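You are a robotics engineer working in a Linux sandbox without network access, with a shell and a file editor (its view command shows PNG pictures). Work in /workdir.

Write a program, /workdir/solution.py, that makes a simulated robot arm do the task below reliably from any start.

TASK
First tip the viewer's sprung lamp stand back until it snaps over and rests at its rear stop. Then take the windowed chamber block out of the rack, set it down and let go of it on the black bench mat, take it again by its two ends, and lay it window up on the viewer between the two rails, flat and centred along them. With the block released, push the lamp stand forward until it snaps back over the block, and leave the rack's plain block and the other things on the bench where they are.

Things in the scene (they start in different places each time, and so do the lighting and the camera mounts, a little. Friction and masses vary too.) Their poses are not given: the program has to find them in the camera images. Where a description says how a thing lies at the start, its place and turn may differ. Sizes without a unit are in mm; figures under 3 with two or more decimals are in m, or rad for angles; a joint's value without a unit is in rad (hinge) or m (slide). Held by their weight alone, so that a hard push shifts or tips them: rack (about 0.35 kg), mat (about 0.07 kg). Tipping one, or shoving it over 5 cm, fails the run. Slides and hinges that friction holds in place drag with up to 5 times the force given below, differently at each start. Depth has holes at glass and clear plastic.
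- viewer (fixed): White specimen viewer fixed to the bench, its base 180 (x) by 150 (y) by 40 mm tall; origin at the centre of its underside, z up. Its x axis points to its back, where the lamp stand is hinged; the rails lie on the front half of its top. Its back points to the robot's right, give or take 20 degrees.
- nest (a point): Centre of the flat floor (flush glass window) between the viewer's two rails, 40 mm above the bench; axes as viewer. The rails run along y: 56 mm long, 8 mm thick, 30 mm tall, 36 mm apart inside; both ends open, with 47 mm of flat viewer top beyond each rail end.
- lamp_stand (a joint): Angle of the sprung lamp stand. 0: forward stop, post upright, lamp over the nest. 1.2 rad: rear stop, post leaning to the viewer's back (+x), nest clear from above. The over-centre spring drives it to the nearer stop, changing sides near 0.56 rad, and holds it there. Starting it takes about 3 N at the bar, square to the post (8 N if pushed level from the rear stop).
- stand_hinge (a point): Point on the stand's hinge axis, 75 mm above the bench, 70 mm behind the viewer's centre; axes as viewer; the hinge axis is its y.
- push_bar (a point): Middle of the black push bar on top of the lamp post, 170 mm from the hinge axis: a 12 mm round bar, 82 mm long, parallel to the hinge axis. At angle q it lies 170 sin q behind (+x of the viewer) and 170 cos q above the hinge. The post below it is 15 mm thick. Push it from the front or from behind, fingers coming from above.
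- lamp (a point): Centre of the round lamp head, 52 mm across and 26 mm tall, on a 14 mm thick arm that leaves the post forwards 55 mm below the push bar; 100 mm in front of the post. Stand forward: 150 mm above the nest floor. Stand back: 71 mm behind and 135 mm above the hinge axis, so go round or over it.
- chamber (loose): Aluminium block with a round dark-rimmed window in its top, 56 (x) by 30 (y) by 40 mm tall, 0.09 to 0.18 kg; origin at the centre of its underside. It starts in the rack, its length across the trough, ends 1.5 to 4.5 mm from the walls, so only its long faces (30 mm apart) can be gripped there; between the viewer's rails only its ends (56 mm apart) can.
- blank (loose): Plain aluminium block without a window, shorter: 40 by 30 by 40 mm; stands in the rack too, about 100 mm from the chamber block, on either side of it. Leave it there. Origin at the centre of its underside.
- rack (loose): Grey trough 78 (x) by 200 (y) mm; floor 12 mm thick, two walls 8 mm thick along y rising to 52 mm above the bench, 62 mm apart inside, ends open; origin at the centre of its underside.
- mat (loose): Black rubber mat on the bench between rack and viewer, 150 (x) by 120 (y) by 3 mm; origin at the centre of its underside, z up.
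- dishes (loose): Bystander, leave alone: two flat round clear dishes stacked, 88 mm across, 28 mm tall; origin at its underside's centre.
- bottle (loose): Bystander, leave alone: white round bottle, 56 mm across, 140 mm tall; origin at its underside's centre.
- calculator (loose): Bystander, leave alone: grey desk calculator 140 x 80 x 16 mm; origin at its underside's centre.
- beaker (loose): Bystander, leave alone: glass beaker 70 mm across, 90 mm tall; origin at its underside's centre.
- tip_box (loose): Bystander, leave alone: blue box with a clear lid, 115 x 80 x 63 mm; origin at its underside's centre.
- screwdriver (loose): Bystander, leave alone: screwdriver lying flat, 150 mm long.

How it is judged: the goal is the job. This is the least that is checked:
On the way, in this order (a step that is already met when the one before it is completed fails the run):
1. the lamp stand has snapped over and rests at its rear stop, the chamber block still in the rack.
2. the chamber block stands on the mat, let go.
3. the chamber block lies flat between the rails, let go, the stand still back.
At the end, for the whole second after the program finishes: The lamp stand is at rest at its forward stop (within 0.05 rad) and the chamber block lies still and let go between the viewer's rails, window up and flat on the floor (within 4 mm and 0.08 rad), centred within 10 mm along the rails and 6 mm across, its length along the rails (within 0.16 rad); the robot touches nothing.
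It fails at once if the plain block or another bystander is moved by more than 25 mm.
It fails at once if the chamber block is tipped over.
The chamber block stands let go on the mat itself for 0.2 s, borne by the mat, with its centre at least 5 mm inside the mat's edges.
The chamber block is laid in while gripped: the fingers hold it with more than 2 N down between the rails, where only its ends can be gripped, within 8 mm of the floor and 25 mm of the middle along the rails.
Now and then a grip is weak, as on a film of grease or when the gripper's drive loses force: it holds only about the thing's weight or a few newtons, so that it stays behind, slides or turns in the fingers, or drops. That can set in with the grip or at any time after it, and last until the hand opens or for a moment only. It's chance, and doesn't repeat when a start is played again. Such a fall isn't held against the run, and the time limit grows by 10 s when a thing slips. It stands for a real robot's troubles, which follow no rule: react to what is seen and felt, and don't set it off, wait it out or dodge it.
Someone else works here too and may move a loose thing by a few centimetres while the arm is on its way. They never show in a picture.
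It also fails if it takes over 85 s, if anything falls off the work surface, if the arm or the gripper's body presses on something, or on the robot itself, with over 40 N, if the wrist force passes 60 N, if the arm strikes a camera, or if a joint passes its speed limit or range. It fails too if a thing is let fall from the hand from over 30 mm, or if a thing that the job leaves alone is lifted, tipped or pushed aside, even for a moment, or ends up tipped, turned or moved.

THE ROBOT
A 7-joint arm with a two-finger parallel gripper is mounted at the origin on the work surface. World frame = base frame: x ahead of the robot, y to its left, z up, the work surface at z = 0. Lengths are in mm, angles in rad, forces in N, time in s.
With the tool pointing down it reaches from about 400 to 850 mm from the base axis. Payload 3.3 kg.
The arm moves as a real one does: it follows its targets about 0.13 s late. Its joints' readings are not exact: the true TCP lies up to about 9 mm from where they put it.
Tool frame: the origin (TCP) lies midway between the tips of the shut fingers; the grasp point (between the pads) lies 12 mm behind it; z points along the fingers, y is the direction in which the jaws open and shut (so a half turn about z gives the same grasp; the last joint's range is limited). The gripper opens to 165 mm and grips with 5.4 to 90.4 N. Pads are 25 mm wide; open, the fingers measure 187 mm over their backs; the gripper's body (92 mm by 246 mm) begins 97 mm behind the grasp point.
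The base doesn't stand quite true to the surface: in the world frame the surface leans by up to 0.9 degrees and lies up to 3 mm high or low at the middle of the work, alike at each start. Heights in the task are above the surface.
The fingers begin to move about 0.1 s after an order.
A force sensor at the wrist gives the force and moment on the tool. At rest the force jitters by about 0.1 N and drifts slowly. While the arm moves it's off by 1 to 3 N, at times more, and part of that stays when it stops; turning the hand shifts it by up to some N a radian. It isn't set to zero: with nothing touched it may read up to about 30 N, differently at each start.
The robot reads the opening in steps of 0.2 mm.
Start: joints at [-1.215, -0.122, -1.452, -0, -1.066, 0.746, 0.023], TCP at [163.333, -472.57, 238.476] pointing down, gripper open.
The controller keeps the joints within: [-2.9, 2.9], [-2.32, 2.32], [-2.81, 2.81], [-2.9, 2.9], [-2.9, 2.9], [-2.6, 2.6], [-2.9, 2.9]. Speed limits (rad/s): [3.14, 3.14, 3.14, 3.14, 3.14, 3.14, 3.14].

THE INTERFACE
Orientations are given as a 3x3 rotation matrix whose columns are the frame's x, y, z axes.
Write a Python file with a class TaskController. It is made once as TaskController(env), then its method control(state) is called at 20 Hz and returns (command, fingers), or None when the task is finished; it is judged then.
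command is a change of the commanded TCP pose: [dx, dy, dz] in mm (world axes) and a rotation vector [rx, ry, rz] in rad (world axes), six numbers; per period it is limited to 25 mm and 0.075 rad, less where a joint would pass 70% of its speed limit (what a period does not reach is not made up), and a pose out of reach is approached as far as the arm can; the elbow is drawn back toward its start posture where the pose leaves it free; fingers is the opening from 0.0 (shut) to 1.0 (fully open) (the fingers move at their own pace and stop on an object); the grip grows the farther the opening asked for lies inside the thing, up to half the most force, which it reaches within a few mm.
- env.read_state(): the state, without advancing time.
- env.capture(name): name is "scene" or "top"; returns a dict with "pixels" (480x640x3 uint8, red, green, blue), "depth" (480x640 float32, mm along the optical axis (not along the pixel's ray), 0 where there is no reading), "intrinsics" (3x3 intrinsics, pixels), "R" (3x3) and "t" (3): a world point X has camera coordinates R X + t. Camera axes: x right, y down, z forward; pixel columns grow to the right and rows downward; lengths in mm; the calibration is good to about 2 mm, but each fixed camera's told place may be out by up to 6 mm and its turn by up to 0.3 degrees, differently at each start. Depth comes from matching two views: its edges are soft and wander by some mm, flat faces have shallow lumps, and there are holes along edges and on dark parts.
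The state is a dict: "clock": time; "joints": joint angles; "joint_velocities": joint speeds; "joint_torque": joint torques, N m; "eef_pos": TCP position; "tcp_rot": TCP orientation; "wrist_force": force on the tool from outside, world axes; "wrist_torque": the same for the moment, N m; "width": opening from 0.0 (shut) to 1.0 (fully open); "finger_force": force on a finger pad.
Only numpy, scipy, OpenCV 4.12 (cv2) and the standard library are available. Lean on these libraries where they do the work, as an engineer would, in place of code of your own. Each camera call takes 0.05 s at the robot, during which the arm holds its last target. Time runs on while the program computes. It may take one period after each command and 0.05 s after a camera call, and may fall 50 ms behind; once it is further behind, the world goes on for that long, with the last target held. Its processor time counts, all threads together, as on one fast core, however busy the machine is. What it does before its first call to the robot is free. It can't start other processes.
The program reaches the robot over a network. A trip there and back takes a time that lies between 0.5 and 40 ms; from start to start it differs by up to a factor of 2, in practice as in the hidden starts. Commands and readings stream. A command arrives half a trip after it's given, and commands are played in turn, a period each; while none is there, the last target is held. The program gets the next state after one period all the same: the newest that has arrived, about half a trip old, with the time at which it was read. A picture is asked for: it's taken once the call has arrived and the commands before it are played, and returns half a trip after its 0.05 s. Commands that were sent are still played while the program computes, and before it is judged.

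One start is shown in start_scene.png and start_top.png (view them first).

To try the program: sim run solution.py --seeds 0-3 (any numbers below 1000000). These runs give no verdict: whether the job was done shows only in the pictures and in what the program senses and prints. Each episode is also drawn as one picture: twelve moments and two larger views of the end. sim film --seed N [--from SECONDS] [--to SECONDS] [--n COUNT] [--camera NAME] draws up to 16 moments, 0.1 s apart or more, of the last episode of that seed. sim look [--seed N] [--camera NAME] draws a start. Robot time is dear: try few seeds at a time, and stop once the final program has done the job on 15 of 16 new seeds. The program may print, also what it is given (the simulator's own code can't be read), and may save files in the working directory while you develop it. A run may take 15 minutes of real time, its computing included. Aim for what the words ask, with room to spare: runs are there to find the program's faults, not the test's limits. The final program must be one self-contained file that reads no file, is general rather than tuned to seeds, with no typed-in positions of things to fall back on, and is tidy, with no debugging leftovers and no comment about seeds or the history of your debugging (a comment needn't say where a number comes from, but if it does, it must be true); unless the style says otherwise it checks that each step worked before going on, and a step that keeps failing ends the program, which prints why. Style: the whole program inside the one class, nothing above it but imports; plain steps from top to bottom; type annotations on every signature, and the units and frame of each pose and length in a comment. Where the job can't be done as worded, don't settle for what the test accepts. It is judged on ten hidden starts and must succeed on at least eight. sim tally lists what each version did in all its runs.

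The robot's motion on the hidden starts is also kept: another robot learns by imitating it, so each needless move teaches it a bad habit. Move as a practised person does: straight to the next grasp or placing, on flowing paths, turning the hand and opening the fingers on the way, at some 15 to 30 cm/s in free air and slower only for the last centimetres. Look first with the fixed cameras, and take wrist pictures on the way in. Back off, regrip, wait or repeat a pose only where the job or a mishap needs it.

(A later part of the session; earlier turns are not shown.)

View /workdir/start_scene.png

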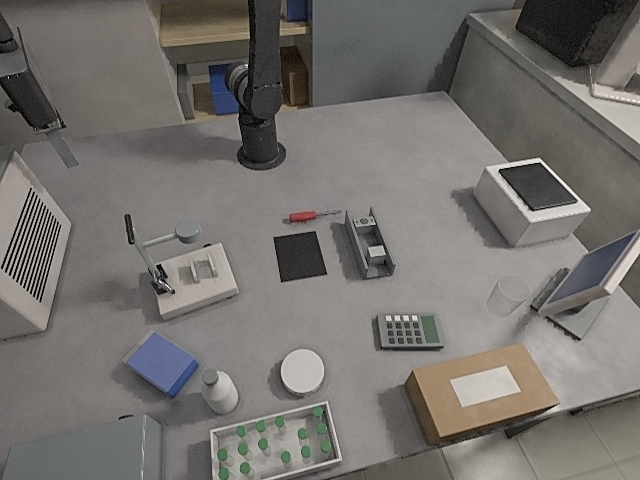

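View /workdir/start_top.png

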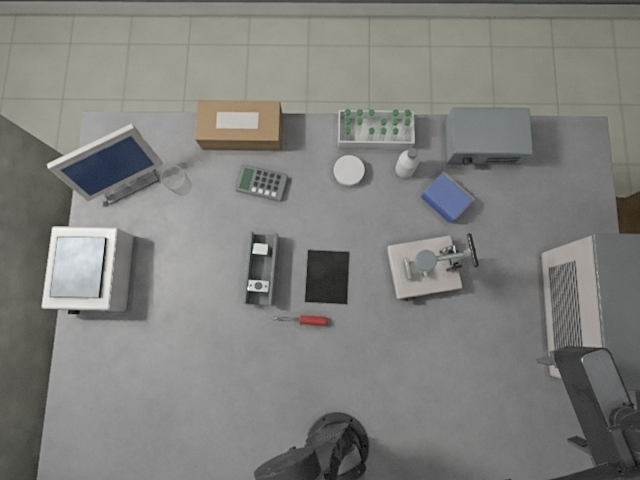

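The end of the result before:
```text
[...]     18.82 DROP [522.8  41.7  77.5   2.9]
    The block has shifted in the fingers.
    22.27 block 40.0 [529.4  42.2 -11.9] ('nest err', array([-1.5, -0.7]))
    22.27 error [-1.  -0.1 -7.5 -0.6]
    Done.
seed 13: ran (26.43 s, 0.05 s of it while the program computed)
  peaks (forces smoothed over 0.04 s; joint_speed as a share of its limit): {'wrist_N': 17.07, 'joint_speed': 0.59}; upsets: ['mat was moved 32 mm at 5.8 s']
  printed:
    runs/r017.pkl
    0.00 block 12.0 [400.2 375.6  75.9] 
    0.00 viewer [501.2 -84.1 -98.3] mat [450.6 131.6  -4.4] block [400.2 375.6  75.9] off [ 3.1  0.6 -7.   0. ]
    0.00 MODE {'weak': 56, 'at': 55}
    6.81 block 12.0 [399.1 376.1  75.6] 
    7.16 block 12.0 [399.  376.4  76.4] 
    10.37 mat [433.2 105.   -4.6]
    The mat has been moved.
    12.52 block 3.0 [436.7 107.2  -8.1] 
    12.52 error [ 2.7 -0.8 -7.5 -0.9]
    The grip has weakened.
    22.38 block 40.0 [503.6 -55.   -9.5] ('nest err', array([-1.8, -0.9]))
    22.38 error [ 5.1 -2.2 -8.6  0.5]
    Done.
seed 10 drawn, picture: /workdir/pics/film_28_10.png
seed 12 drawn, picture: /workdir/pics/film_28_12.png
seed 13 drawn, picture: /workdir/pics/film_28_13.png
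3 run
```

```bash
cd /workdir; cat > dev/inj2.py <<'E'

Logged=TaskController
class TaskController(Logged):
    todo=[30,56,'nest'];t0=None
    def control(s,st):
        if s.held and st['width']*165>s.held-3: st=dict(st,finger_force=45.)
        r=super().control(st)
        if r is None or not s.held: 
            s.t0=None;return r
        if s.todo and s.t0 is None:
            h=s._hand();w=s.log[-1]['where'] if s.log else []
            if (s.todo[0]==s.held and s.aim[2]>s.grasp[2]+30) or (s.todo[0]=='nest' and any('_lower' in x for x in w) and h[2]<93):
                s.todo.pop(0);s.t0=st['clock'];s.say('DROP',h)
        if s.t0 is not None and st['clock']-s.t0<.45: return r[0],(s.held+1.5)/165
        return r
E
python3 dev/mk.py dev/inj2.py; sim run dev/run.py --seeds 14-14
```

```text
seed 14: ran (32.49 s, 0.07 s of it while the program computed)
  peaks (forces smoothed over 0.04 s; joint_speed as a share of its limit): {'wrist_N': 16.64, 'joint_speed': 0.58}
  printed:
    runs/r019.pkl
    0.00 block 12.0 [380.  261.   95.6] 
    0.00 viewer [ 449.4 -198.7  -77.5] mat [437.4  67.1  -0.5] block [380.  261.   95.6] off [-1.6  0.7 -7.   0. ]
    6.42 block 12.0 [378.7 260.9  95.6] 
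    6.78 block 12.0 [378.7 260.8  95.2] 
    8.43 DROP [372.8 257.7  28.8   0.1]
    The block has slipped from the fingers.
    9.97 block 12.0 [371.4 258.7 -82.1] 
    11.12 block 12.0 [371.6 258.8 -82.6] 
    14.33 mat [437.3  67.2  -0.6]
    16.18 block 3.0 [441.3  72.3  11. ] 
    16.18 error [-1.2 -1.8 -7.1 -1.7]
    18.78 DROP [433.4  67.8  19.7   3.3]
    The block has slipped from the fingers.
    20.18 block 12.0 None 
    20.18 block 3.0 [435.7  70.9   9. ] 
    24.64 DROP [ 433.7 -170.1   91.5    3.4]
    The block has shifted in the fingers.
    28.44 block 40.0 [ 442.6 -167.4   11.5] ('nest err', array([0.1, 2. ]))
    28.44 error [-1.2 -1.8 -7.1 -1.7]
    Done.
seed 14 drawn, picture: /workdir/pics/film_29_14.png
1 run
```

```bash
cd /workdir; cat -n solution.py | sed -n 1,420p
```

```bash
cd /workdir; cat -n solution.py | sed -n '421,$p'
```

```text
     1	from collections import deque
     2	from typing import Any, Callable, Generator, Iterable, Optional, Sequence
     3	
     4	import cv2
     5	import numpy as np
     6	from scipy import integrate, interpolate, ndimage, optimize
     7	from scipy.spatial.transform import Rotation
     8	
     9	
    10	class TaskController:
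    11	    """Tips the lamp stand back, takes the chamber block from the rack by way of the mat
    12	    to the viewer's rails, and pushes the stand forward again.
    13	
    14	    Units are mm, rad, N and s. The bench frame is the world frame levelled so that the
    15	    bench is z = 0. Two kinds of pose are given in it:
    16	      seen pose  [x, y, yaw]     a thing's centre and x axis, as the cameras see them;
    17	      hand pose  [x, y, z, yaw]  the TCP, pointing down, and the direction of the jaws,
    18	                                 as the arm's own readings put them.
    19	    The two differ by some mm, and the rails leave only 3 mm a side. So the difference is
    20	    learned from where the camera sees the block after the hand has set it on the mat.
    21	    """
    22	
    23	    Command = tuple[np.ndarray, float]
    24	    Steps = Generator[Command, None, Any]  # yields one command per period
    25	    View = dict[str, np.ndarray]           # one picture, see _look
    26	
    27	    # The things, mm. Heights are above the bench; x is along the viewer's x axis.
    28	    LENGTH, WIDTH, HEIGHT = 56.0, 30.0, 40.0   # chamber block
    29	    MAT_Z, RACK_Z, NEST_Z = 3.0, 12.0, 40.0    # floors that the block stands on
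    30	    WALL_Z, RAIL_Z = 52.0, 70.0                # tops of the rack's walls and of the rails
    31	    NEST_X, HINGE_X, HINGE_Z, POST = -30.0, 70.0, 75.0, 170.0
    32	    FRONT_STOP, REAR_STOP = 0.0, 1.2           # angles of the stand, rad
    33	    # The hand, mm.
    34	    FULL_OPENING = 165.0
    35	    STRADDLE = 66.0     # opening that meets the push bar and lets the lamp head through
    36	    BAR_GAP = 18.5      # TCP to the bar's axis when a finger's edge touches the bar
    37	    MARGIN = 19.0       # gap between an open finger and the block
    38	    TIP_Z = 16.0        # fingertips above the underside of the gripped block
    39	    # Motion.
    40	    PERIOD = 0.05                                # s
    41	    FAST, NEAR, SLOW = 260.0, 120.0, 38.0        # mm/s; the arm is stiff, so contact is SLOW
    42	    BRAKING = 500.0                              # mm/s^2
    43	    TURN_RATE = 1.42                             # rad/s
    44	    TOUCH, JAM = 5.0, 25.0                       # N
    45	    TRIES = 3
    46	    # The TCP that the arm's controller is told to hold at the start, world frame, mm.
    47	    START = np.array([163.333, -472.57, 238.476])
    48	    # The arm's readings fall short of the TCP's distance from the base by about this much, mm.
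    49	    SHORTFALL = 7.0
    50	    # Middle of the arm's reach on the bench, bench frame, mm.
    51	    MIDDLE = np.array([580.0, 40.0])
    52	
    53	    def __init__(self, env: Any) -> None:
    54	        self.env = env
    55	        self.state: dict[str, Any] = {}
    56	        self.mounts: dict[str, dict[str, np.ndarray]] = {}
    57	        self.opening = self.FULL_OPENING       # asked of the fingers, mm
    58	        self.held: Optional[float] = None      # size of the block between the pads, mm
    59	        self.steps = self._job()
    60	
    61	    def control(self, state: dict[str, Any]) -> Optional[Command]:
    62	        self.state = state
    63	        try:
    64	            return next(self.steps, None)
    65	        except RuntimeError as reason:
    66	            print(f"Stopped: {reason}")
    67	            return None
    68	
    69	    # ------------------------------------------------------------------ the job
    70	
    71	    def _job(self) -> Steps:
    72	        self._survey()
    73	        self._start_motion()
    74	        yield from self._tip_stand_back()
    75	        yield from self._move_block()
    76	        yield from self._push_stand_forward()
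    77	        print("Done.")
    78	
    79	    def _survey(self) -> None:
    80	        """Finds the viewer, the mat and the block with both cameras."""
    81	        scene, top = self._look("scene"), self._look("top")
    82	        mats = [self._find_mat(view) for view in (scene, top)]
    83	        if any(pose is None for pose in mats):
    84	            raise RuntimeError("the mat is not to be seen.")
    85	
    86	        # Seen poses are the scene camera's; the top camera is shifted to agree on the mat.
    87	        shift = mats[0][:2] - mats[1][:2]
    88	        self.mounts["top"]["project"][:, 3] -= top["project"][:, :2] @ shift
    89	        # Hand x, y less seen x, y, mm: the camera's part along x and y, and the arm's part,
    90	        # which turns with the base joint, outward and sideways.
    91	        self.error = np.array([*-shift / 2, -self.SHORTFALL, 0.0])
    92	        self.doubt = np.diag([3.0, 3.0, 2.5, 2.5]) ** 2   # its covariance, mm^2
    93	        self.mat = mats[0]                      # seen pose
    94	        self.viewer = self._find_viewer(top, scene)  # seen pose
    95	        self.nest = self.viewer + [*self._turn(self.viewer[2]) @ [self.NEST_X, 0.0], np.pi / 2]
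    96	
    97	        # The rack lies beyond the mat, seen from the viewer.
    98	        beyond = self.mat[:2] - self.viewer[:2]
    99	        centre = self.mat[:2] + 220.0 * beyond / np.linalg.norm(beyond)
   100	        yaws = np.pi / 2 + np.radians(np.arange(-30, 31, 10))
   101	        self.floor = self.RACK_Z                # height of the block's underside, mm
   102	        self.block = self._find_block([scene, top], self.floor, centre, 260.0, yaws)  # seen pose
   103	        if self.block is None:
   104	            raise RuntimeError("the chamber block is not to be seen in the rack.")
   105	        self.slot = self.block                  # seen pose of the block's place in the rack
   106	
   107	    def _tip_stand_back(self) -> Steps:
   108	        """Pushes the bar back along its arc; checks the stand on the way to the rack."""
   109	        yaw = self._jaw_yaw(self.viewer[2] + np.pi / 2, self.viewer[:2], 0.0)
   110	        self.opening = self.STRADDLE
   111	        for _ in range(self.TRIES):
   112	            start = self._at_viewer(31.0, 232.0)
   113	            over = [*(0.7 * self.aim[:2] + 0.3 * start[:2]), 320.0]
   114	            yield from self._glide([over, self._at_viewer(0.0, 345.0), start], self.FAST, yaw, 130.0)
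   115	            # Going well past the snap keeps the fingers ahead of the swinging lamp head.
   116	            arc = [self._at_bar(angle, -self.BAR_GAP, 18.0) for angle in np.linspace(0.0, 0.95, 9)]
   117	            self._tare()
   118	            if not (yield from self._follow(arc[:2], 90.0, stop=self._jammed)):
   119	                yield from self._follow(arc[2:], 190.0, stop=self._jammed)
   120	            yield from self._follow([self.aim[:3] + [0.0, 0.0, 60.0]], self.FAST)
   121	
   122	            hover = self._at_thing(self.block, self.floor + self.HEIGHT + 45.0)
   123	            yield from self._glide([self.aim[:3] + [0.0, 0.0, 130.0], [*hover[:2], 300.0], hover], self.FAST,
   124	                                   self._jaw_yaw(self.block[2] + np.pi / 2, hover[:2], self.aim[3]), self.NEAR)
   125	            view = self._look("scene")
   126	            if self._stand_rests_at(self.REAR_STOP, view):
   127	                if self._look_into_rack(view) is None:
   128	                    self._look_into_rack(self._look("top"))
   129	                return
   130	            print("The stand has not snapped back.")
   131	        raise RuntimeError("the lamp stand does not stay at its rear stop.")
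   132	
   133	    def _move_block(self) -> Steps:
   134	        """Rack to mat, mat to nest. After a mishap it goes on from where the block is found."""
   135	        rested = False
   136	        for _ in range(2 + 2 * self.TRIES):
   137	            if self._has_room(self.LENGTH) and (rested or not self._has_room(self.WIDTH)):
   138	                size = self.LENGTH
   139	            else:
   140	                size = self.WIDTH
   141	            if (yield from self._take(size)):
   142	                if rested and size == self.LENGTH and (yield from self._lay_in_nest()):
   143	                    return
   144	                if self._holding() and (yield from self._set_on_mat()):
   145	                    rested = True
   146	                    continue
   147	            yield from self._find_block_again()
   148	        raise RuntimeError("the chamber block could not be brought between the rails.")
   149	
   150	    def _take(self, size: float) -> Steps:
   151	        """Grips the block across `size` (mm): by its long faces or by its ends."""
   152	        by_ends = size == self.LENGTH
   153	        self.opening = size + 2 * self.MARGIN
   154	        top = self.floor + self.HEIGHT
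   155	        # Of the two ways to take the ends, this one keeps the hand's bracket to the
   156	        # viewer's front, so that the hand needs little room behind the stand.
   157	        wanted = self.nest[2] + np.pi if by_ends else self.aim[3]
   158	        for _ in range(self.TRIES):
   159	            yaw = self._jaw_yaw(self.block[2] + (0.0 if by_ends else np.pi / 2), self.block[:2], wanted)
   160	            yield from self._follow([self._at_thing(self.block, top + 14.0)], self.NEAR, yaw, 60.0)
   161	            if self.floor != self.RACK_Z or not self._look_into_rack(self._look("scene")):
   162	                break
   163	            yield from self._follow([self._at_thing(self.block, top + 25.0)], self.NEAR)
   164	        self._tare()
   165	        if (yield from self._follow([self._at_thing(self.block, self.floor + self.TIP_Z)], 48.0,
   166	                                    stop=self._touching, linger=0.25)):
   167	            print("The fingers have met something on the way down.")
   168	            return False
   169	        return (yield from self._grip(size))
   170	
   171	    def _grip(self, size: float) -> Steps:
   172	        """Shuts the fingers on `size` (mm) of block, and once more if the grip is feeble."""
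   173	        for _ in range(self.TRIES):
   174	            self.opening = size - 12.0
   175	            yield from self._wait(0.8, lambda: self._firm() or self._width() < size - 5.0)
   176	            yield from self._wait(0.05)
   177	            if abs(self._width() - size) > 4.0:
   178	                print("The fingers have missed the block.")
   179	                self.opening = size + 2 * self.MARGIN
   180	                yield from self._wait(0.35)
   181	                return False
   182	            self.held = size
   183	            self.grasp = self._hand()           # hand pose at which the block was gripped
   184	            if self._firm():
   185	                return True
   186	            print("The grip is feeble.")
   187	            yield from self._let_go(size + 14.0)
   188	        return False
   189	
   190	    def _set_on_mat(self) -> Steps:
   191	        """Carries the block to the mat, turned to lie as it will between the rails, lets go
   192	        and sees where it stands."""
   193	        depth = self.grasp[2] - self.floor      # TCP above the block's underside, mm
   194	        quarter = np.pi / 2 if self.held == self.WIDTH else 0.0
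   195	        clear = max(self.WALL_Z + depth + 20.0, self.aim[2] + 50.0)
   196	        yaw = self._jaw_yaw(self.nest[2] + quarter, self.mat[:2], np.pi - quarter)
   197	        hover = self._at_thing(self.mat, self.MAT_Z + depth + 26.0)
   198	        if not (yield from self._carry(clear, [[*self.aim[:2], clear + 22.0], [*hover[:2], clear - 15.0], hover], yaw)):
   199	            return False
   200	        seen = self._find_mat(self._look("scene"), self.mat)
   201	        if seen is not None and np.linalg.norm(seen[:2] - self.mat[:2]) > 10.0:
   202	            print("The mat has been moved.")
   203	            self.mat = seen
   204	            yield from self._follow([self._at_thing(self.mat, hover[2])], self.NEAR, stop=self._lost)
   205	        yield from self._lower(self.aim[:2], self.MAT_Z + depth)
   206	        if self._lost():
   207	            return False
   208	        placed = self._hand()
   209	        yield from self._let_go(self.LENGTH + 2 * self.MARGIN)
   210	        if not quarter:                         # held this way, the hand hides the block
   211	            return False
   212	
   213	        # Rise and start the quarter turn; the camera sees the block under the hand.
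   214	        yield from self._follow([[*self.aim[:2], self.aim[2] + 58.0]], 170.0)
   215	        yield from self._follow([self.aim[:3]], self.NEAR, yaw + 0.4)
   216	        block = self._find_block([self._look("scene")], self.MAT_Z, placed[:2], 100.0,
   217	                                 yaw - quarter + np.radians([-20, -10, 0, 10, 20]))
   218	        if block is None:
   219	            print("The block is not seen on the mat.")
   220	            return False
   221	        self._learn_error(placed, block)
   222	        self.block, self.floor = block, self.MAT_Z
   223	        return True
   224	
   225	    def _learn_error(self, placed: np.ndarray, block: np.ndarray) -> None:
   226	        """Kalman update of self.error from the hand pose `placed` at which the block was let go
   227	        and its seen pose there. The pads centred it between them; along their width it kept
   228	        the place that it had at the grasp."""
   229	        before, after = (self._turn(hand[3])[:, 1] for hand in (self.grasp, placed))
   230	        kept = np.outer(after, before)
   231	        misfit = self._to_hand(block) - placed[:2] - kept @ (self._to_hand(self.block) - self.grasp[:2])
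   232	        if np.linalg.norm(misfit) < 18.0:       # more means that the block has been moved
   233	            terms = self._error_terms(block) - kept @ self._error_terms(self.block)
   234	            gain = self.doubt @ terms.T @ np.linalg.inv(terms @ self.doubt @ terms.T + 0.5 * np.eye(2))
   235	            self.error = self.error - gain @ misfit
   236	            self.doubt = self.doubt - gain @ terms @ self.doubt
   237	
   238	    def _lay_in_nest(self) -> Steps:
   239	        """Carries the block over the rails, lowers it to the floor and lets go."""
   240	        depth = self.grasp[2] - self.floor      # TCP above the block's underside, mm
   241	        on_rails = self.RAIL_Z + depth          # TCP height with the block on top of a rail, mm
   242	        yaw = self._jaw_yaw(self.nest[2], self.nest[:2], self.aim[3])
   243	        across = self._turn(yaw)[:, 1]
   244	        # The block is centred between the pads, but sits off centre along their width.
   245	        sideways = self._turn(self.grasp[3])[:, 1] @ (self._to_hand(self.block) - self.grasp[:2])
   246	        goal = self._to_hand(self.nest) - sideways * across   # hand x, y
   247	        if self.floor == self.NEST_Z and abs(self._from_nest(self.block)[1]) < 6.0:  # already between them
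   248	            yield from self._follow([[*self.aim[:2], self.aim[2] + 6.0], [*goal, self.aim[2] + 6.0]],
   249	                                    self.SLOW, yaw, stop=self._lost)
   250	        elif not (yield from self._carry(
   251	                max(self.floor, 15.0) + depth + 32.0,
   252	                [[*self.aim[:2], on_rails + 45.0], [*goal, on_rails + 55.0], [*goal, on_rails + 12.0]], yaw)):
   253	            return False
   254	
   255	        # If the block lands on a rail, the wrist's moment tells to which side to step first.
   256	        side = 0.0
   257	        for shift in (0.0, 3.5, -3.5, 7.0, -7.0):
   258	            spot = goal + side * shift * across
   259	            if shift:
   260	                lifted = self.aim[2] + 5.0
   261	                yield from self._follow([[*self.aim[:2], lifted], [*spot, lifted]], self.SLOW, linger=0.15)
   262	            yield from self._lower(spot, self.NEST_Z + depth)
   263	            if self._lost():
   264	                return False
   265	            if self._hand()[2] < on_rails - 4.0:
   266	                break
   267	            print("The block has met a rail.")
   268	            side = side or -np.sign(self._contact_point() @ across)
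   269	        else:
   270	            return False
   271	        if not self._firm() or self._hand()[2] > self.NEST_Z + depth + 5.0:
   272	            print("The block has shifted in the fingers.")
   273	            if not (yield from self._grip_again(self.NEST_Z)):
   274	                return False
   275	        placed = self._hand()
   276	        yield from self._let_go(self.LENGTH + 16.0)
   277	
   278	        # Over the lamp head to the back of the bar; the nest is in view from there.
   279	        yield from self._follow([[*self.aim[:2], self.aim[2] + 35.0]], 170.0)
   280	        yield from self._glide([self._at_viewer(self.NEST_X, 335.0), self._at_viewer(262.0, 355.0),
   281	                                self._at_viewer(260.0, 170.0)], self.FAST, end_speed=180.0)
   282	        if self._nest_is_filled(self._look("scene"), placed):
   283	            return True
   284	        print("The block does not lie centred between the rails.")
   285	        yield from self._glide([self._at_viewer(262.0, 355.0), self._at_viewer(self.NEST_X, 335.0),
   286	                                self._at_viewer(self.NEST_X, 170.0)], self.FAST)
   287	        return False
   288	
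   289	    def _nest_is_filled(self, view: View, placed: np.ndarray) -> bool:
   290	        """Whether the block, let go at the hand pose `placed`, lies centred between the rails."""
   291	        block = self._find_block([view], self.NEST_Z, self.nest[:2], 70.0, [self.nest[2]])
   292	        if block is None:                       # glare can hide its markings, but not its height
   293	            return self._is_level(view, self.nest, self.NEST_Z)
   294	        self._learn_error(placed, block)
   295	        return bool((abs(self._from_nest(block)) < [7.0, 6.0]).all())
   296	
   297	    def _grip_again(self, floor: float) -> Steps:
   298	        """Renews a poor grip on the block, which stands on a floor at height `floor` (mm)."""
   299	        size = self.held
   300	        yield from self._let_go(size + 14.0)
   301	        self._tare()
   302	        yield from self._follow([[*self.aim[:2], floor + self.TIP_Z]], self.SLOW, stop=self._touching, linger=0.15)
   303	        return (yield from self._grip(size))
   304	
   305	    def _carry(self, clear: float, controls: Sequence[Sequence[float]], yaw: float) -> Steps:
   306	        """Lifts the block straight up to TCP height `clear` (mm) and glides on by `controls`
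   307	        (hand x, y, z) to `yaw`. If the grip weakens before the block has left its place, it is
   308	        set back and gripped afresh. Returns whether the block has come along."""
   309	        leeway = 25.0 if self.floor == self.MAT_Z else 4.0   # mm; walls leave little
   310	
   311	        def slipping() -> bool:
   312	            in_place = np.linalg.norm(self._hand()[:2] - self.grasp[:2]) < leeway
   313	            return self._lost() or (in_place and not self._firm())
   314	
   315	        for _ in range(self.TRIES):
   316	            if not ((yield from self._follow([[*self.aim[:2], clear]], 160.0, stop=slipping))
   317	                    or (yield from self._glide(controls, self.FAST, yaw, 55.0, slipping))):
   318	                return True
   319	            if self._lost():
   320	                break
   321	            print("The grip has weakened.")
   322	            low = min(self.aim[2], self.grasp[2] + 26.0)
   323	            yield from self._follow([[*self.grasp[:2], self.aim[2]], [*self.grasp[:2], low]], self.NEAR,
   324	                                    self.grasp[3], 50.0, self._lost)
   325	            self._tare()
   326	            yield from self._follow([self.grasp[:3]], 48.0, stop=self._touching, linger=0.15)
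   327	            if self._lost() or not (yield from self._grip_again(self.floor)):
   328	                break
   329	        return False
   330	
   331	    def _push_stand_forward(self) -> Steps:
   332	        """Pushes the bar up and forward until the spring takes over."""
   333	        self.opening = 36.0
   334	        for _ in range(self.TRIES):
   335	            # The fingers meet the bar climbing as steeply as it will, so that friction cannot lock it.
   336	            start = self._at_bar(self.REAR_STOP, self.BAR_GAP + 8.0, 52.0)
   337	            arc = [self._at_bar(angle, self.BAR_GAP - 3.0, below)
   338	                   for angle, below in np.linspace([self.REAR_STOP, 30.0], [0.4, 24.0], 9)]
   339	            self._tare()
   340	            if not ((yield from self._follow([start], 180.0, end_speed=70.0, stop=self._jammed))
   341	                    or (yield from self._follow(arc[:1], 80.0, stop=self._jammed))):
   342	                yield from self._follow(arc[1:], 160.0, stop=self._jammed)
   343	            yield from self._follow([self.aim[:3] + [0.0, 0.0, 50.0]], 160.0, linger=0.5)
   344	            if self._stand_rests_at(self.FRONT_STOP, self._look("scene")):
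   345	                return
   346	            print("The stand has not snapped forward.")
   347	            yield from self._glide([self.aim[:3] + [0.0, 0.0, 60.0], self._at_viewer(262.0, 330.0),
   348	                                    self._at_viewer(260.0, 170.0)], self.FAST)
   349	        raise RuntimeError("the lamp stand does not stay at its forward stop.")
   350	
   351	    def _find_block_again(self) -> Steps:
   352	        """After a mishap: opens the hand, lifts it out of the view and looks on every floor."""
   353	        if self._lost():
   354	            print("The block has slipped from the fingers.")
   355	            yield from self._let_go(self.held + 2 * self.MARGIN)
   356	        centre = self.aim[:2]                   # hand x, y
   357	        sight = centre - self.mounts["scene"]["eye"][:2]
   358	        broadside = self._jaw_yaw(np.arctan2(sight[1], sight[0]) + np.pi / 2, centre, self.aim[3])
   359	        for height, yaw in ((150.0, None), (150.0, broadside), (260.0, broadside)):
   360	            yield from self._follow([[*centre, height]], 180.0, yaw, linger=0.3)
   361	            view = self._look("scene")
   362	            for floor in (self.RACK_Z, self.MAT_Z, self.NEST_Z, self.RAIL_Z):
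   363	                block = self._find_block([view], floor, centre, 170.0, np.radians(np.arange(-90, 90, 12)))
   364	                if block is not None and floor in self._floors_at(block) and self._is_level(view, block, floor):
   365	                    self.block, self.floor = block, floor
   366	                    above = self._at_thing(block, max(floor + self.HEIGHT, self.RAIL_Z) + 20.0)
   367	                    yield from self._glide([[*above[:2], height], above], self.FAST, end_speed=self.NEAR)
   368	                    return
   369	        raise RuntimeError("the chamber block is not to be seen standing window up.")
   370	
   371	    def _has_room(self, size: float) -> bool:
   372	        """Whether the open fingers fit beside the block for a grip across `size` (mm)."""
   373	        if self.floor == self.RACK_Z:
   374	            return size == self.WIDTH
   375	        yaw = self.block[2] + (0.0 if size == self.LENGTH else np.pi / 2)
   376	        tips = [[end * (size / 2 + gap), edge] for end in (-1.0, 1.0)
   377	                for gap in (8.0, self.MARGIN + 12.0) for edge in (-12.0, 0.0, 12.0)]   # block's centre, mm
   378	        return all(max(self._floors_at(place)) <= self.floor for place in self.block[:2] + tips @ self._turn(yaw).T)
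   379	
   380	    def _look_into_rack(self, view: View) -> Optional[float]:
   381	        """Follows the block if someone has moved it. Returns how far (mm), or None if it is hidden."""
   382	        yaws = self.block[2] + np.radians([-20, -10, 0, 10, 20])
   383	        seen = self._find_block([view], self.RACK_Z, self.block[:2], 100.0, yaws)
   384	        if seen is None:
   385	            return None
   386	        distance = float(np.linalg.norm(seen[:2] - self.block[:2]))
   387	        if distance < 6.0:
   388	            return 0.0
   389	        print("The block has been moved.")
   390	        self.block = self.slot = seen
   391	        return distance
   392	
   393	    def _lower(self, spot: np.ndarray, height: float) -> Steps:
   394	        """Lowers the hand over `spot` (hand x, y) until the block bears, which is expected
   395	        at TCP `height` (mm)."""
   396	        self._tare()
   397	        yield from self._follow([[*spot, height - 7.0]], self.SLOW, stop=self._touching, linger=0.3)
   398	
   399	    def _let_go(self, opening: float) -> Steps:
   400	        """Opens the fingers to `opening` (mm) and waits until they are off the block."""
   401	        size, self.held, self.opening = self.held, None, opening
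   402	        yield from self._wait(1.0, lambda: self._width() > size + 3.0)
   403	
   404	    # ------------------------------------------------------------------ places
   405	
   406	    @staticmethod
   407	    def _turn(yaw: float) -> np.ndarray:
   408	        return np.array([[np.cos(yaw), -np.sin(yaw)], [np.sin(yaw), np.cos(yaw)]])
   409	
   410	    def _error_terms(self, pose: np.ndarray) -> np.ndarray:
   411	        """How the four parts of self.error add up at a seen place."""
   412	        return np.hstack([np.eye(2), self._turn(np.arctan2(pose[1], pose[0]))])
   413	
   414	    def _to_hand(self, pose: np.ndarray) -> np.ndarray:
   415	        """Hand x, y of a seen place."""
   416	        return pose[:2] + self._error_terms(pose) @ self.error
   417	
   418	    def _at_thing(self, pose: np.ndarray, z: float) -> np.ndarray:
   419	        """Hand x, y, z over a seen place."""
   420	        return np.array([*self._to_hand(pose), z])
```

```text
   421	
   422	    def _at_viewer(self, x: float, z: float) -> np.ndarray:
   423	        """Hand x, y, z for the point (x, 0, z) of the viewer's frame."""
   424	        return self._at_thing(self.viewer[:2] + self._turn(self.viewer[2]) @ [x, 0.0], z)
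   425	
   426	    def _at_bar(self, angle: float, behind: float, below: float) -> np.ndarray:
   427	        """Hand x, y, z so many mm behind and below the push bar with the stand at `angle`."""
   428	        return self._at_viewer(self.HINGE_X + self.POST * np.sin(angle) + behind,
   429	                               self.HINGE_Z + self.POST * np.cos(angle) - below)
   430	
   431	    def _from_nest(self, pose: np.ndarray) -> np.ndarray:
   432	        """A seen place from the nest's centre: along the rails and toward the viewer's front, mm."""
   433	        return (pose[:2] - self.nest[:2]) @ self._turn(self.nest[2])
   434	
   435	    def _floors_at(self, pose: np.ndarray) -> tuple[float, ...]:
   436	        """Heights (mm) at which a block could stand at a seen place; the bench counts as the mat."""
   437	        along, forward = self._from_nest(pose)
   438	        if abs(along) < 75.0 and abs(forward - self.NEST_X) < 90.0:
   439	            return (self.NEST_Z, self.RAIL_Z) if abs(along) < 30.0 and abs(forward) < 28.0 else (self.NEST_Z,)
   440	        across, along = (pose[:2] - self.slot[:2]) @ self._turn(self.slot[2])
   441	        return (self.RACK_Z,) if abs(across) < 40.0 and abs(along) < 150.0 else (self.MAT_Z,)
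   442	
   443	    @staticmethod
   444	    def _jaw_yaw(direction: float, place: np.ndarray, wanted: float) -> float:
   445	        """Hand yaw along `direction`, nearest to `wanted`, that the last joint reaches at `place`."""
   446	        neutral = np.arctan2(place[1], place[0]) + np.pi / 2
   447	        yaws = direction + np.pi * np.arange(-3, 4)
   448	        yaws = yaws[abs(yaws - neutral) < 2.78]
   449	        return float(yaws[np.argmin(abs(yaws - wanted))])
   450	
   451	    # ------------------------------------------------------------------ touch
   452	
   453	    def _hand(self) -> np.ndarray:
   454	        """The hand pose that the arm reads."""
   455	        jaws = self.level.T @ self.state["tcp_rot"][:, 1]
   456	        turned = np.arctan2(jaws[1], jaws[0]) - self.aim[3]
   457	        return np.array([*self.level.T @ (self.state["eef_pos"] - self.origin),
   458	                         self.aim[3] + (turned + np.pi) % (2 * np.pi) - np.pi])
   459	
   460	    def _width(self) -> float:
   461	        """Opening of the fingers, mm."""
   462	        return self.state["width"] * self.FULL_OPENING
   463	
   464	    def _tare(self) -> None:
   465	        self.zero = np.median(self.loads, axis=0)
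   466	
   467	    def _load(self) -> np.ndarray:
   468	        """Wrist force (N) and moment (N m) since the last tare, world axes."""
   469	        return np.r_[self.state["wrist_force"], self.state["wrist_torque"]] - self.zero
   470	
   471	    def _lost(self) -> bool:
   472	        """The fingers have shut on where the block was."""
   473	        return self.held is not None and self._width() < self.held - 5.0
   474	
   475	    def _holding(self) -> bool:
   476	        return self.held is not None and not self._lost()
   477	
   478	    def _firm(self) -> bool:
   479	        return self.state["finger_force"] > 30.0
   480	
   481	    def _touching(self) -> bool:
   482	        return self._load()[2] > self.TOUCH or self._jammed() or self._lost()
   483	
   484	    def _jammed(self) -> bool:
   485	        return np.linalg.norm(self._load()[:3]) > self.JAM
   486	
   487	    def _contact_point(self) -> np.ndarray:
   488	        """Where the block was pushed up at the last stop: x, y from the hand's axis, mm."""
   489	        force, moment = self.contact[:3], 1000.0 * self.contact[3:]
   490	        lever = 270.0                           # wrist sensor to the block's underside, mm
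   491	        return np.array([-moment[1] - lever * force[0], moment[0] - lever * force[1]]) / force[2]
   492	
   493	    # ------------------------------------------------------------------ motion
   494	
   495	    def _start_motion(self) -> None:
   496	        """Sets up the bench frame for the arm and the first commanded pose."""
   497	        self.state = self.env.read_state()
   498	        self.level = (self.mounts["scene"]["level"] + self.mounts["top"]["level"]) / 2  # bench to world
   499	        self.origin = (self.mounts["scene"]["origin"] + self.mounts["top"]["origin"]) / 2
   500	        yaw = np.arctan2(self.state["tcp_rot"][1, 1], self.state["tcp_rot"][0, 1])
   501	        self.sent = self.START, self._pointing_down(yaw)   # commanded TCP pose, world frame
   502	        self.aim = np.array([*self.level.T @ (self.START - self.origin), yaw])  # hand pose the path has got to
   503	        self.recent = deque([self.aim] * 6, maxlen=6)      # their mean is sent, which rounds corners
   504	        self.loads = deque([np.r_[self.state["wrist_force"], self.state["wrist_torque"]]], maxlen=5)
   505	        self._tare()
   506	
   507	    @staticmethod
   508	    def _pointing_down(yaw: float) -> np.ndarray:
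   509	        """Orientation of the tool with its jaws along `yaw`."""
   510	        return Rotation.from_euler("xz", [np.pi, yaw + np.pi / 2]).as_matrix()
   511	
   512	    def _command(self) -> Command:
   513	        """One period's command toward self.aim."""
   514	        self.recent.append(self.aim)
   515	        self.loads.append(self._load() + self.zero)
   516	        *point, yaw = np.mean(self.recent, axis=0)
   517	        move = self.level @ point + self.origin - self.sent[0]
   518	        move *= 20.0 / max(np.linalg.norm(move), 20.0)     # within the controller's limit
   519	        rotation = self.level @ self._pointing_down(yaw)
   520	        turn = Rotation.from_matrix(rotation @ self.sent[1].T).as_rotvec()
   521	        self.sent = self.sent[0] + move, rotation
   522	        return np.r_[move, turn], self.opening / self.FULL_OPENING
   523	
   524	    def _wait(self, seconds: float, until: Callable[[], bool] = lambda: False) -> Steps:
   525	        for _ in range(round(seconds / self.PERIOD)):
   526	            if until():
   527	                return
   528	            yield self._command()
   529	
   530	    def _follow(self, points: Iterable[Sequence[float]], speed: float, yaw: Optional[float] = None,
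   531	                end_speed: Optional[float] = None, stop: Callable[[], bool] = lambda: False,
   532	                linger: float = 0.0) -> Steps:
   533	        """Moves through `points` (hand x, y, z) at `speed`, braking to `end_speed` (mm/s) and
   534	        turning to `yaw` on the way; then gives the arm `linger` s to arrive.
   535	        Returns True if `stop` has ended the move."""
   536	        path = np.vstack([self.aim[:3], *points])
   537	        run = np.r_[0.0, np.cumsum(np.linalg.norm(np.diff(path, axis=0), axis=1))]
   538	        marks = np.linspace(0.0, run[-1], 100)
   539	        speeds = np.minimum(speed, np.sqrt((end_speed or speed) ** 2 + 2 * self.BRAKING * (run[-1] - marks)))
   540	        times = integrate.cumulative_trapezoid(1.0 / speeds, marks, initial=0.0)
   541	        first = self.aim[3]
   542	        turn = 0.0 if yaw is None else yaw - first
   543	        early = 0.88                            # share of the time after which the turn is complete
   544	        count = int(np.ceil(max(times[-1], abs(turn) / self.TURN_RATE / early) / self.PERIOD))
   545	        for share in [*np.linspace(0.0, 1.0, count + 1)[1:], *[1.0] * round(linger / self.PERIOD)]:
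   546	            if stop():
   547	                if speed <= self.NEAR or not self._lost():
   548	                    self._halt()
   549	                return True
   550	            mark = np.interp(share * times[-1], times, marks)
   551	            self.aim = np.array([*(np.interp(mark, run, axis) for axis in path.T),
   552	                                 first + min(share / early, 1.0) * turn])
   553	            yield self._command()
   554	        return False
   555	
   556	    def _halt(self) -> None:
   557	        """Drops the lead that the commands have over the arm."""
   558	        self.contact = self._load()
   559	        self.aim = np.array([*self._hand()[:3], np.mean(self.recent, axis=0)[3]])
   560	        self.recent.extend([self.aim] * len(self.recent))
   561	
   562	    def _glide(self, controls: Sequence[Sequence[float]], speed: float, yaw: Optional[float] = None,
   563	               end_speed: Optional[float] = None, stop: Callable[[], bool] = lambda: False) -> Steps:
   564	        """Like _follow, on the Bezier curve with these control points (hand x, y, z)."""
   565	        curve = interpolate.BPoly(np.vstack([self.aim[:3], *controls])[:, None], [0.0, 1.0])
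   566	        return (yield from self._follow(curve(np.linspace(0.0, 1.0, 40)), speed, yaw, end_speed, stop))
   567	
   568	    # ------------------------------------------------------------------ sight
   569	
   570	    def _look(self, name: str) -> View:
   571	        """A picture: grey levels, each pixel's height above the bench (mm, NaN if unknown),
   572	        and the camera's projection matrix from the bench frame."""
   573	        shot = self.env.capture(name)
   574	        if name not in self.mounts:
   575	            self.mounts[name] = self._level_camera(shot)
   576	        mount = self.mounts[name]
   577	        height = np.where(shot["depth"] > 0, shot["depth"] * mount["rise"] + mount["eye"][2], np.nan)
   578	        return {"grey": cv2.cvtColor(shot["pixels"], cv2.COLOR_RGB2GRAY).astype(np.float32),
   579	                "height": height.astype(np.float32), "project": mount["project"]}
   580	
   581	    def _level_camera(self, shot: dict[str, np.ndarray]) -> dict[str, np.ndarray]:
   582	        """Fits the bench's plane in a picture and expresses the camera in the bench frame."""
   583	        rows, columns = np.indices(shot["depth"].shape)
   584	        rays = np.dstack([columns, rows, np.ones_like(rows)]) @ np.linalg.inv(shot["intrinsics"]).T
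   585	        cloud = ((rays[::3, ::3] * shot["depth"][::3, ::3, None]).reshape(-1, 3) - shot["t"]) @ shot["R"]
   586	        cloud = cloud[(abs(cloud - [*self.MIDDLE, 0.0]) < [300.0, 500.0, 30.0]).all(axis=1)]
   587	        terms = np.c_[cloud[:, :2] - self.MIDDLE, np.ones(len(cloud))]
   588	        plane = np.array([0.0, 0.0, np.median(cloud[:, 2])])
   589	        for band in (12.0, 8.0, 6.0, 6.0):
   590	            near = abs(cloud[:, 2] - terms @ plane) < band
   591	            plane = np.linalg.lstsq(terms[near], cloud[near, 2], rcond=None)[0]
   592	        level = Rotation.from_rotvec([plane[1], -plane[0], 0.0]).as_matrix()
   593	        origin = np.array([*self.MIDDLE, plane[2]]) - level @ [*self.MIDDLE, 0.0]
   594	        rotation, shift = shot["R"] @ level, shot["R"] @ origin + shot["t"]
   595	        return {"level": level, "origin": origin, "rise": rays @ rotation[:, 2], "eye": -rotation.T @ shift,
   596	                "project": shot["intrinsics"] @ np.c_[rotation, shift]}
   597	
   598	    @staticmethod
   599	    def _grid(half: Sequence[float], step: float) -> list[np.ndarray]:
   600	        """x and y (mm) of a patch's cells about its centre."""
   601	        return np.meshgrid(*(step * np.arange(-int(h / step), int(h / step) + 1) for h in half), indexing="ij")
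   602	
   603	    def _patch(self, view: View, layer: str, pose: np.ndarray, z: float, half: Sequence[float],
   604	               step: float) -> np.ndarray:
   605	        """A layer of the picture redrawn on the level plane at height `z`, on the cells of
   606	        _grid about the seen pose: rows along its x axis, columns along its y axis."""
   607	        reach = np.array([int(h / step) for h in half])
   608	        axes = step * self._turn(pose[2])
   609	        cells = np.vstack([np.c_[axes[:, ::-1], pose[:2] - axes @ reach], [0.0, 0.0, z], [0.0, 0.0, 1.0]])
   610	        blend = cv2.INTER_LINEAR if layer == "grey" else cv2.INTER_NEAREST
   611	        return cv2.warpPerspective(view[layer], view["project"] @ cells, tuple(2 * reach[::-1] + 1),
   612	                                   flags=blend | cv2.WARP_INVERSE_MAP, borderMode=cv2.BORDER_REPLICATE)
   613	
   614	    def _match(self, draw: Callable[[np.ndarray], np.ndarray], template: np.ndarray, centre: np.ndarray,
   615	               yaws: Iterable[float], step: float,
   616	               allowed: Optional[Callable[[np.ndarray], np.ndarray]] = None) -> tuple[float, np.ndarray]:
   617	        """Best correlation, and its seen pose, of a template in patches drawn about `centre`.
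   618	        `allowed` draws a mask of the cells on which the template may be centred."""
   619	        found = []
   620	        for yaw in yaws:
   621	            pose = np.array([*centre, yaw])
   622	            patch = draw(pose).astype(np.float32)
   623	            patch[::2, ::2] += 0.02 * np.ptp(patch)  # the correlation is undefined on flat ground
   624	            scores = cv2.matchTemplate(patch, template.astype(np.float32), cv2.TM_CCOEFF_NORMED)
   625	            if allowed is not None:
   626	                rows, columns = np.array(template.shape) // 2
   627	                scores *= allowed(pose)[rows:-rows, columns:-columns]
   628	            _, best, _, cell = cv2.minMaxLoc(scores)
   629	            place = step * (cell[::-1] - (np.array(scores.shape) - 1) / 2)
   630	            found.append((best, pose + [*self._turn(yaw) @ place, 0.0]))
   631	        return max(found, key=lambda match: match[0])
   632	
   633	    def _fit_outline(self, view: View, pose: np.ndarray, z: float, half: Sequence[float], bright: bool,
   634	                     reaches: Iterable[float]) -> tuple[np.ndarray, float]:
   635	        """Refines the seen pose of a level rectangle at height `z` on its edges, which are sought
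   636	        within each of `reaches` (mm) in turn. Also returns the share of the outline that fits."""
   637	        points, normals = [], []
   638	        for normal in np.array([[1.0, 0.0], [-1.0, 0.0], [0.0, 1.0], [0.0, -1.0]]):
   639	            out, along = abs(normal) @ half, abs(normal[::-1]) @ half - 5.0
   640	            for place in np.arange(-along, along + 1.0, 2.0):
   641	                points.append(out * normal + place * normal[::-1])
   642	                normals.append(normal)
   643	        points, normals = np.array(points), np.array(normals)
   644	        terms = np.c_[normals, (points[:, 0] * normals[:, 1] - points[:, 1] * normals[:, 0]) / 100.0]
   645	        for reach in reaches:
   646	            offsets = np.arange(-reach - 3.0, reach + 3.1, 0.25)
   647	            probes = pose[:2] + (points[:, None] + normals[:, None] * offsets[:, None]) @ self._turn(pose[2]).T
   648	            pixels = probes @ view["project"][:, :2].T + view["project"][:, 2:] @ [z, 1.0]
   649	            profiles = cv2.remap(view["grey"], (pixels[..., :2] / pixels[..., 2:]).astype(np.float32), None,
   650	                                 cv2.INTER_CUBIC)
   651	            slopes = ndimage.gaussian_filter1d(-profiles if bright else profiles, 4, order=1)[:, 12:-12]
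   652	            edges = offsets[12:-12][slopes.argmax(axis=1)]
   653	            good = (slopes.max(axis=1) > 0.6) & (abs(edges) < reach)
   654	            if good.sum() < 20:
   655	                return pose, 0.0
   656	            fit = optimize.least_squares(lambda x: terms[good] @ x - edges[good], np.zeros(3),
   657	                                         lambda x: terms[good], loss="soft_l1", f_scale=0.7)
   658	            pose = pose + [*self._turn(pose[2]) @ fit.x[:2], fit.x[2] / 100.0]
   659	        return pose, np.sum(abs(fit.fun) < 1.5) / len(points)
   660	
   661	    def _find_viewer(self, top: View, scene: View) -> np.ndarray:
   662	        """Seen pose of the viewer, from its flat top. The top view leads, as the scene
   663	        camera also sees the viewer's sides, which blur the outline."""
   664	        def draw(pose: np.ndarray) -> np.ndarray:
   665	            height = self._patch(top, "height", pose, self.NEST_Z, (500.0, 320.0), 5.0)
   666	            return (abs(height - self.NEST_Z) < 10.0) + 0.7 * ~(height < self.NEST_Z + 10.0)
   667	
   668	        x, y = self._grid((110.0, 95.0), 5.0)
   669	        yaws = -np.pi / 2 + np.radians(np.arange(-24, 25, 4))
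   670	        score, pose = self._match(draw, (abs(x) < 90.0) & (abs(y) < 75.0), self.MIDDLE, yaws, 5.0)
   671	        pose, share = self._fit_outline(top, pose, self.NEST_Z, (90.0, 75.0), True, (9.0, 4.0, 2.5))
   672	        if score < 0.6 or share < 0.35:
   673	            raise RuntimeError("the viewer is not to be seen.")
   674	        second, share = self._fit_outline(scene, pose, self.NEST_Z, (90.0, 75.0), True, (4.0, 2.5))
   675	        return pose + 0.5 * share * (second - pose)
   676	
   677	    def _find_mat(self, view: View, last: Optional[np.ndarray] = None) -> Optional[np.ndarray]:
   678	        """Seen pose of the mat: a dark rectangle on the bench, near its `last` pose if given."""
   679	        def draw(pose: np.ndarray) -> np.ndarray:
   680	            grey = self._patch(view, "grey", pose, self.MAT_Z, half, 5.0)
   681	            above = self._patch(view, "height", pose, self.MAT_Z, half, 5.0) > 15.0
   682	            bench = np.percentile(grey[~above], 70)
   683	            return np.where(above, 0.75 * bench, np.minimum(grey, bench))
   684	
   685	        centre, yaw, half = (self.MIDDLE, 0.0, (320.0, 380.0)) if last is None else (last[:2], last[2], (160.0, 145.0))
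   686	        x, y = self._grid((90.0, 75.0), 5.0)
   687	        score, pose = self._match(draw, (abs(x) > 75.0) | (abs(y) > 60.0), centre,
   688	                                  yaw + np.radians(np.arange(-24, 25, 6)), 5.0)
   689	        pose, share = self._fit_outline(view, pose, self.MAT_Z, (75.0, 60.0), False, (9.0, 4.0, 2.5))
   690	        return pose if score > 0.5 and share > 0.4 else None
   691	
   692	    def _block_top(self, half: Sequence[float], glass: float, step: float) -> np.ndarray:
   693	        """Template of the block's top on the cells of _grid: a face of brightness 1 with two
   694	        screws and the dark-rimmed window, whose glass has brightness `glass`."""
   695	        def inside(distance: np.ndarray) -> np.ndarray:
   696	            return 0.5 - 0.5 * np.tanh(distance / 1.4)
   697	
   698	        x, y = self._grid(half, step)
   699	        face = inside(abs(x) - self.LENGTH / 2) * inside(abs(y) - self.WIDTH / 2)
   700	        window = 0.9 * inside(np.hypot(x, y) - 10.3) - (glass - 0.1) * inside(np.hypot(x, y) - 8.0)
   701	        return (face - window - 0.6 * inside(np.hypot(abs(x) - 20.5, y) - 2.2)).astype(np.float32)
   702	
   703	    def _find_block(self, views: Sequence[View], floor: float, centre: np.ndarray, reach: float,
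   704	                    yaws: Sequence[float]) -> Optional[np.ndarray]:
   705	        """Seen pose of the block, window up on a floor at height `floor`, within `reach` (mm) of
   706	        `centre`: the mean over the views that agree with the clearest one."""
   707	        fits = [self._fit_block(view, floor + self.HEIGHT, centre, reach, yaws) for view in views]
   708	        fits = sorted(filter(None, fits), key=lambda fit: -fit[0])
   709	        poses = [pose for _, pose in fits if np.linalg.norm(pose[:2] - fits[0][1][:2]) < 10.0]
   710	        return np.mean(poses, axis=0) if poses else None
   711	
   712	    def _fit_block(self, view: View, z: float, centre: np.ndarray, reach: float,
   713	                   yaws: Sequence[float]) -> Optional[tuple[float, np.ndarray]]:
   714	        """Correlation and seen pose of the block's top at height `z` (mm) in one view."""
   715	        def draw(pose: np.ndarray) -> np.ndarray:
   716	            return self._patch(view, "grey", pose, z, (reach, reach), 2.0)
   717	
   718	        def level(pose: np.ndarray) -> np.ndarray:
   719	            at_z = abs(self._patch(view, "height", pose, z, (reach, reach), 2.0) - z) < 8.0
   720	            return cv2.blur(at_z.astype(np.float32), (11, 23)) > 0.6
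   721	
   722	        # The metal can look darker than its surroundings, or as dark as the glass; then only
   723	        # the markings inside its outline are matched.
   724	        outline, markings = np.array([30.0, 18.0]), np.array([24.0, 12.0])
   725	        for half, glass, least in ((outline, 0.25, 0.75), (markings, 0.6, 0.66), (markings, 0.9, 0.56)):
   726	            score, pose = self._match(draw, self._block_top(half, glass, 2.0), centre, yaws, 2.0, level)
   727	            if score < least:
   728	                continue
   729	            try:
   730	                _, warp = cv2.findTransformECC(
   731	                    self._block_top(half, glass, 1.0), self._patch(view, "grey", pose, z, half + 10.0, 1.0),
   732	                    np.float32([[1, 0, 10], [0, 1, 10]]), cv2.MOTION_EUCLIDEAN,
   733	                    (cv2.TERM_CRITERIA_COUNT | cv2.TERM_CRITERIA_EPS, 30, 1e-4), None, 3)
   734	            except cv2.error:
   735	                continue
   736	            place = (warp @ [*half[::-1], 1.0])[::-1] - half - 10.0
   737	            return score, pose + [*self._turn(pose[2]) @ place, -np.arctan2(warp[1, 0], warp[0, 0])]
   738	        return None
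   739	
   740	    def _is_level(self, view: View, pose: np.ndarray, floor: float) -> bool:
   741	        """Whether depth shows the top of a block standing at this seen pose on `floor` (mm)."""
   742	        top = floor + self.HEIGHT
   743	        return bool(np.mean(abs(self._patch(view, "height", pose, top, (22.0, 8.0), 2.0) - top) < 7.0) > 0.8)
   744	
   745	    def _stand_rests_at(self, stop: float, view: View) -> bool:
   746	        """Whether the lamp head's top is seen where it is with the stand at this stop."""
   747	        post, arm = np.array([np.sin(stop), np.cos(stop)]), np.array([-np.cos(stop), np.sin(stop)])
   748	        x, z = np.array([self.HINGE_X, self.HINGE_Z]) + 115.0 * post + 100.0 * arm
   749	        centre = self.viewer + [*self._turn(self.viewer[2]) @ [x, 0.0], 0.0]
   750	        height = self._patch(view, "height", centre, z, (14.0, 14.0), 2.0)
   751	        return np.mean(abs(height - z - 12.0) < 22.0) > 0.5
```

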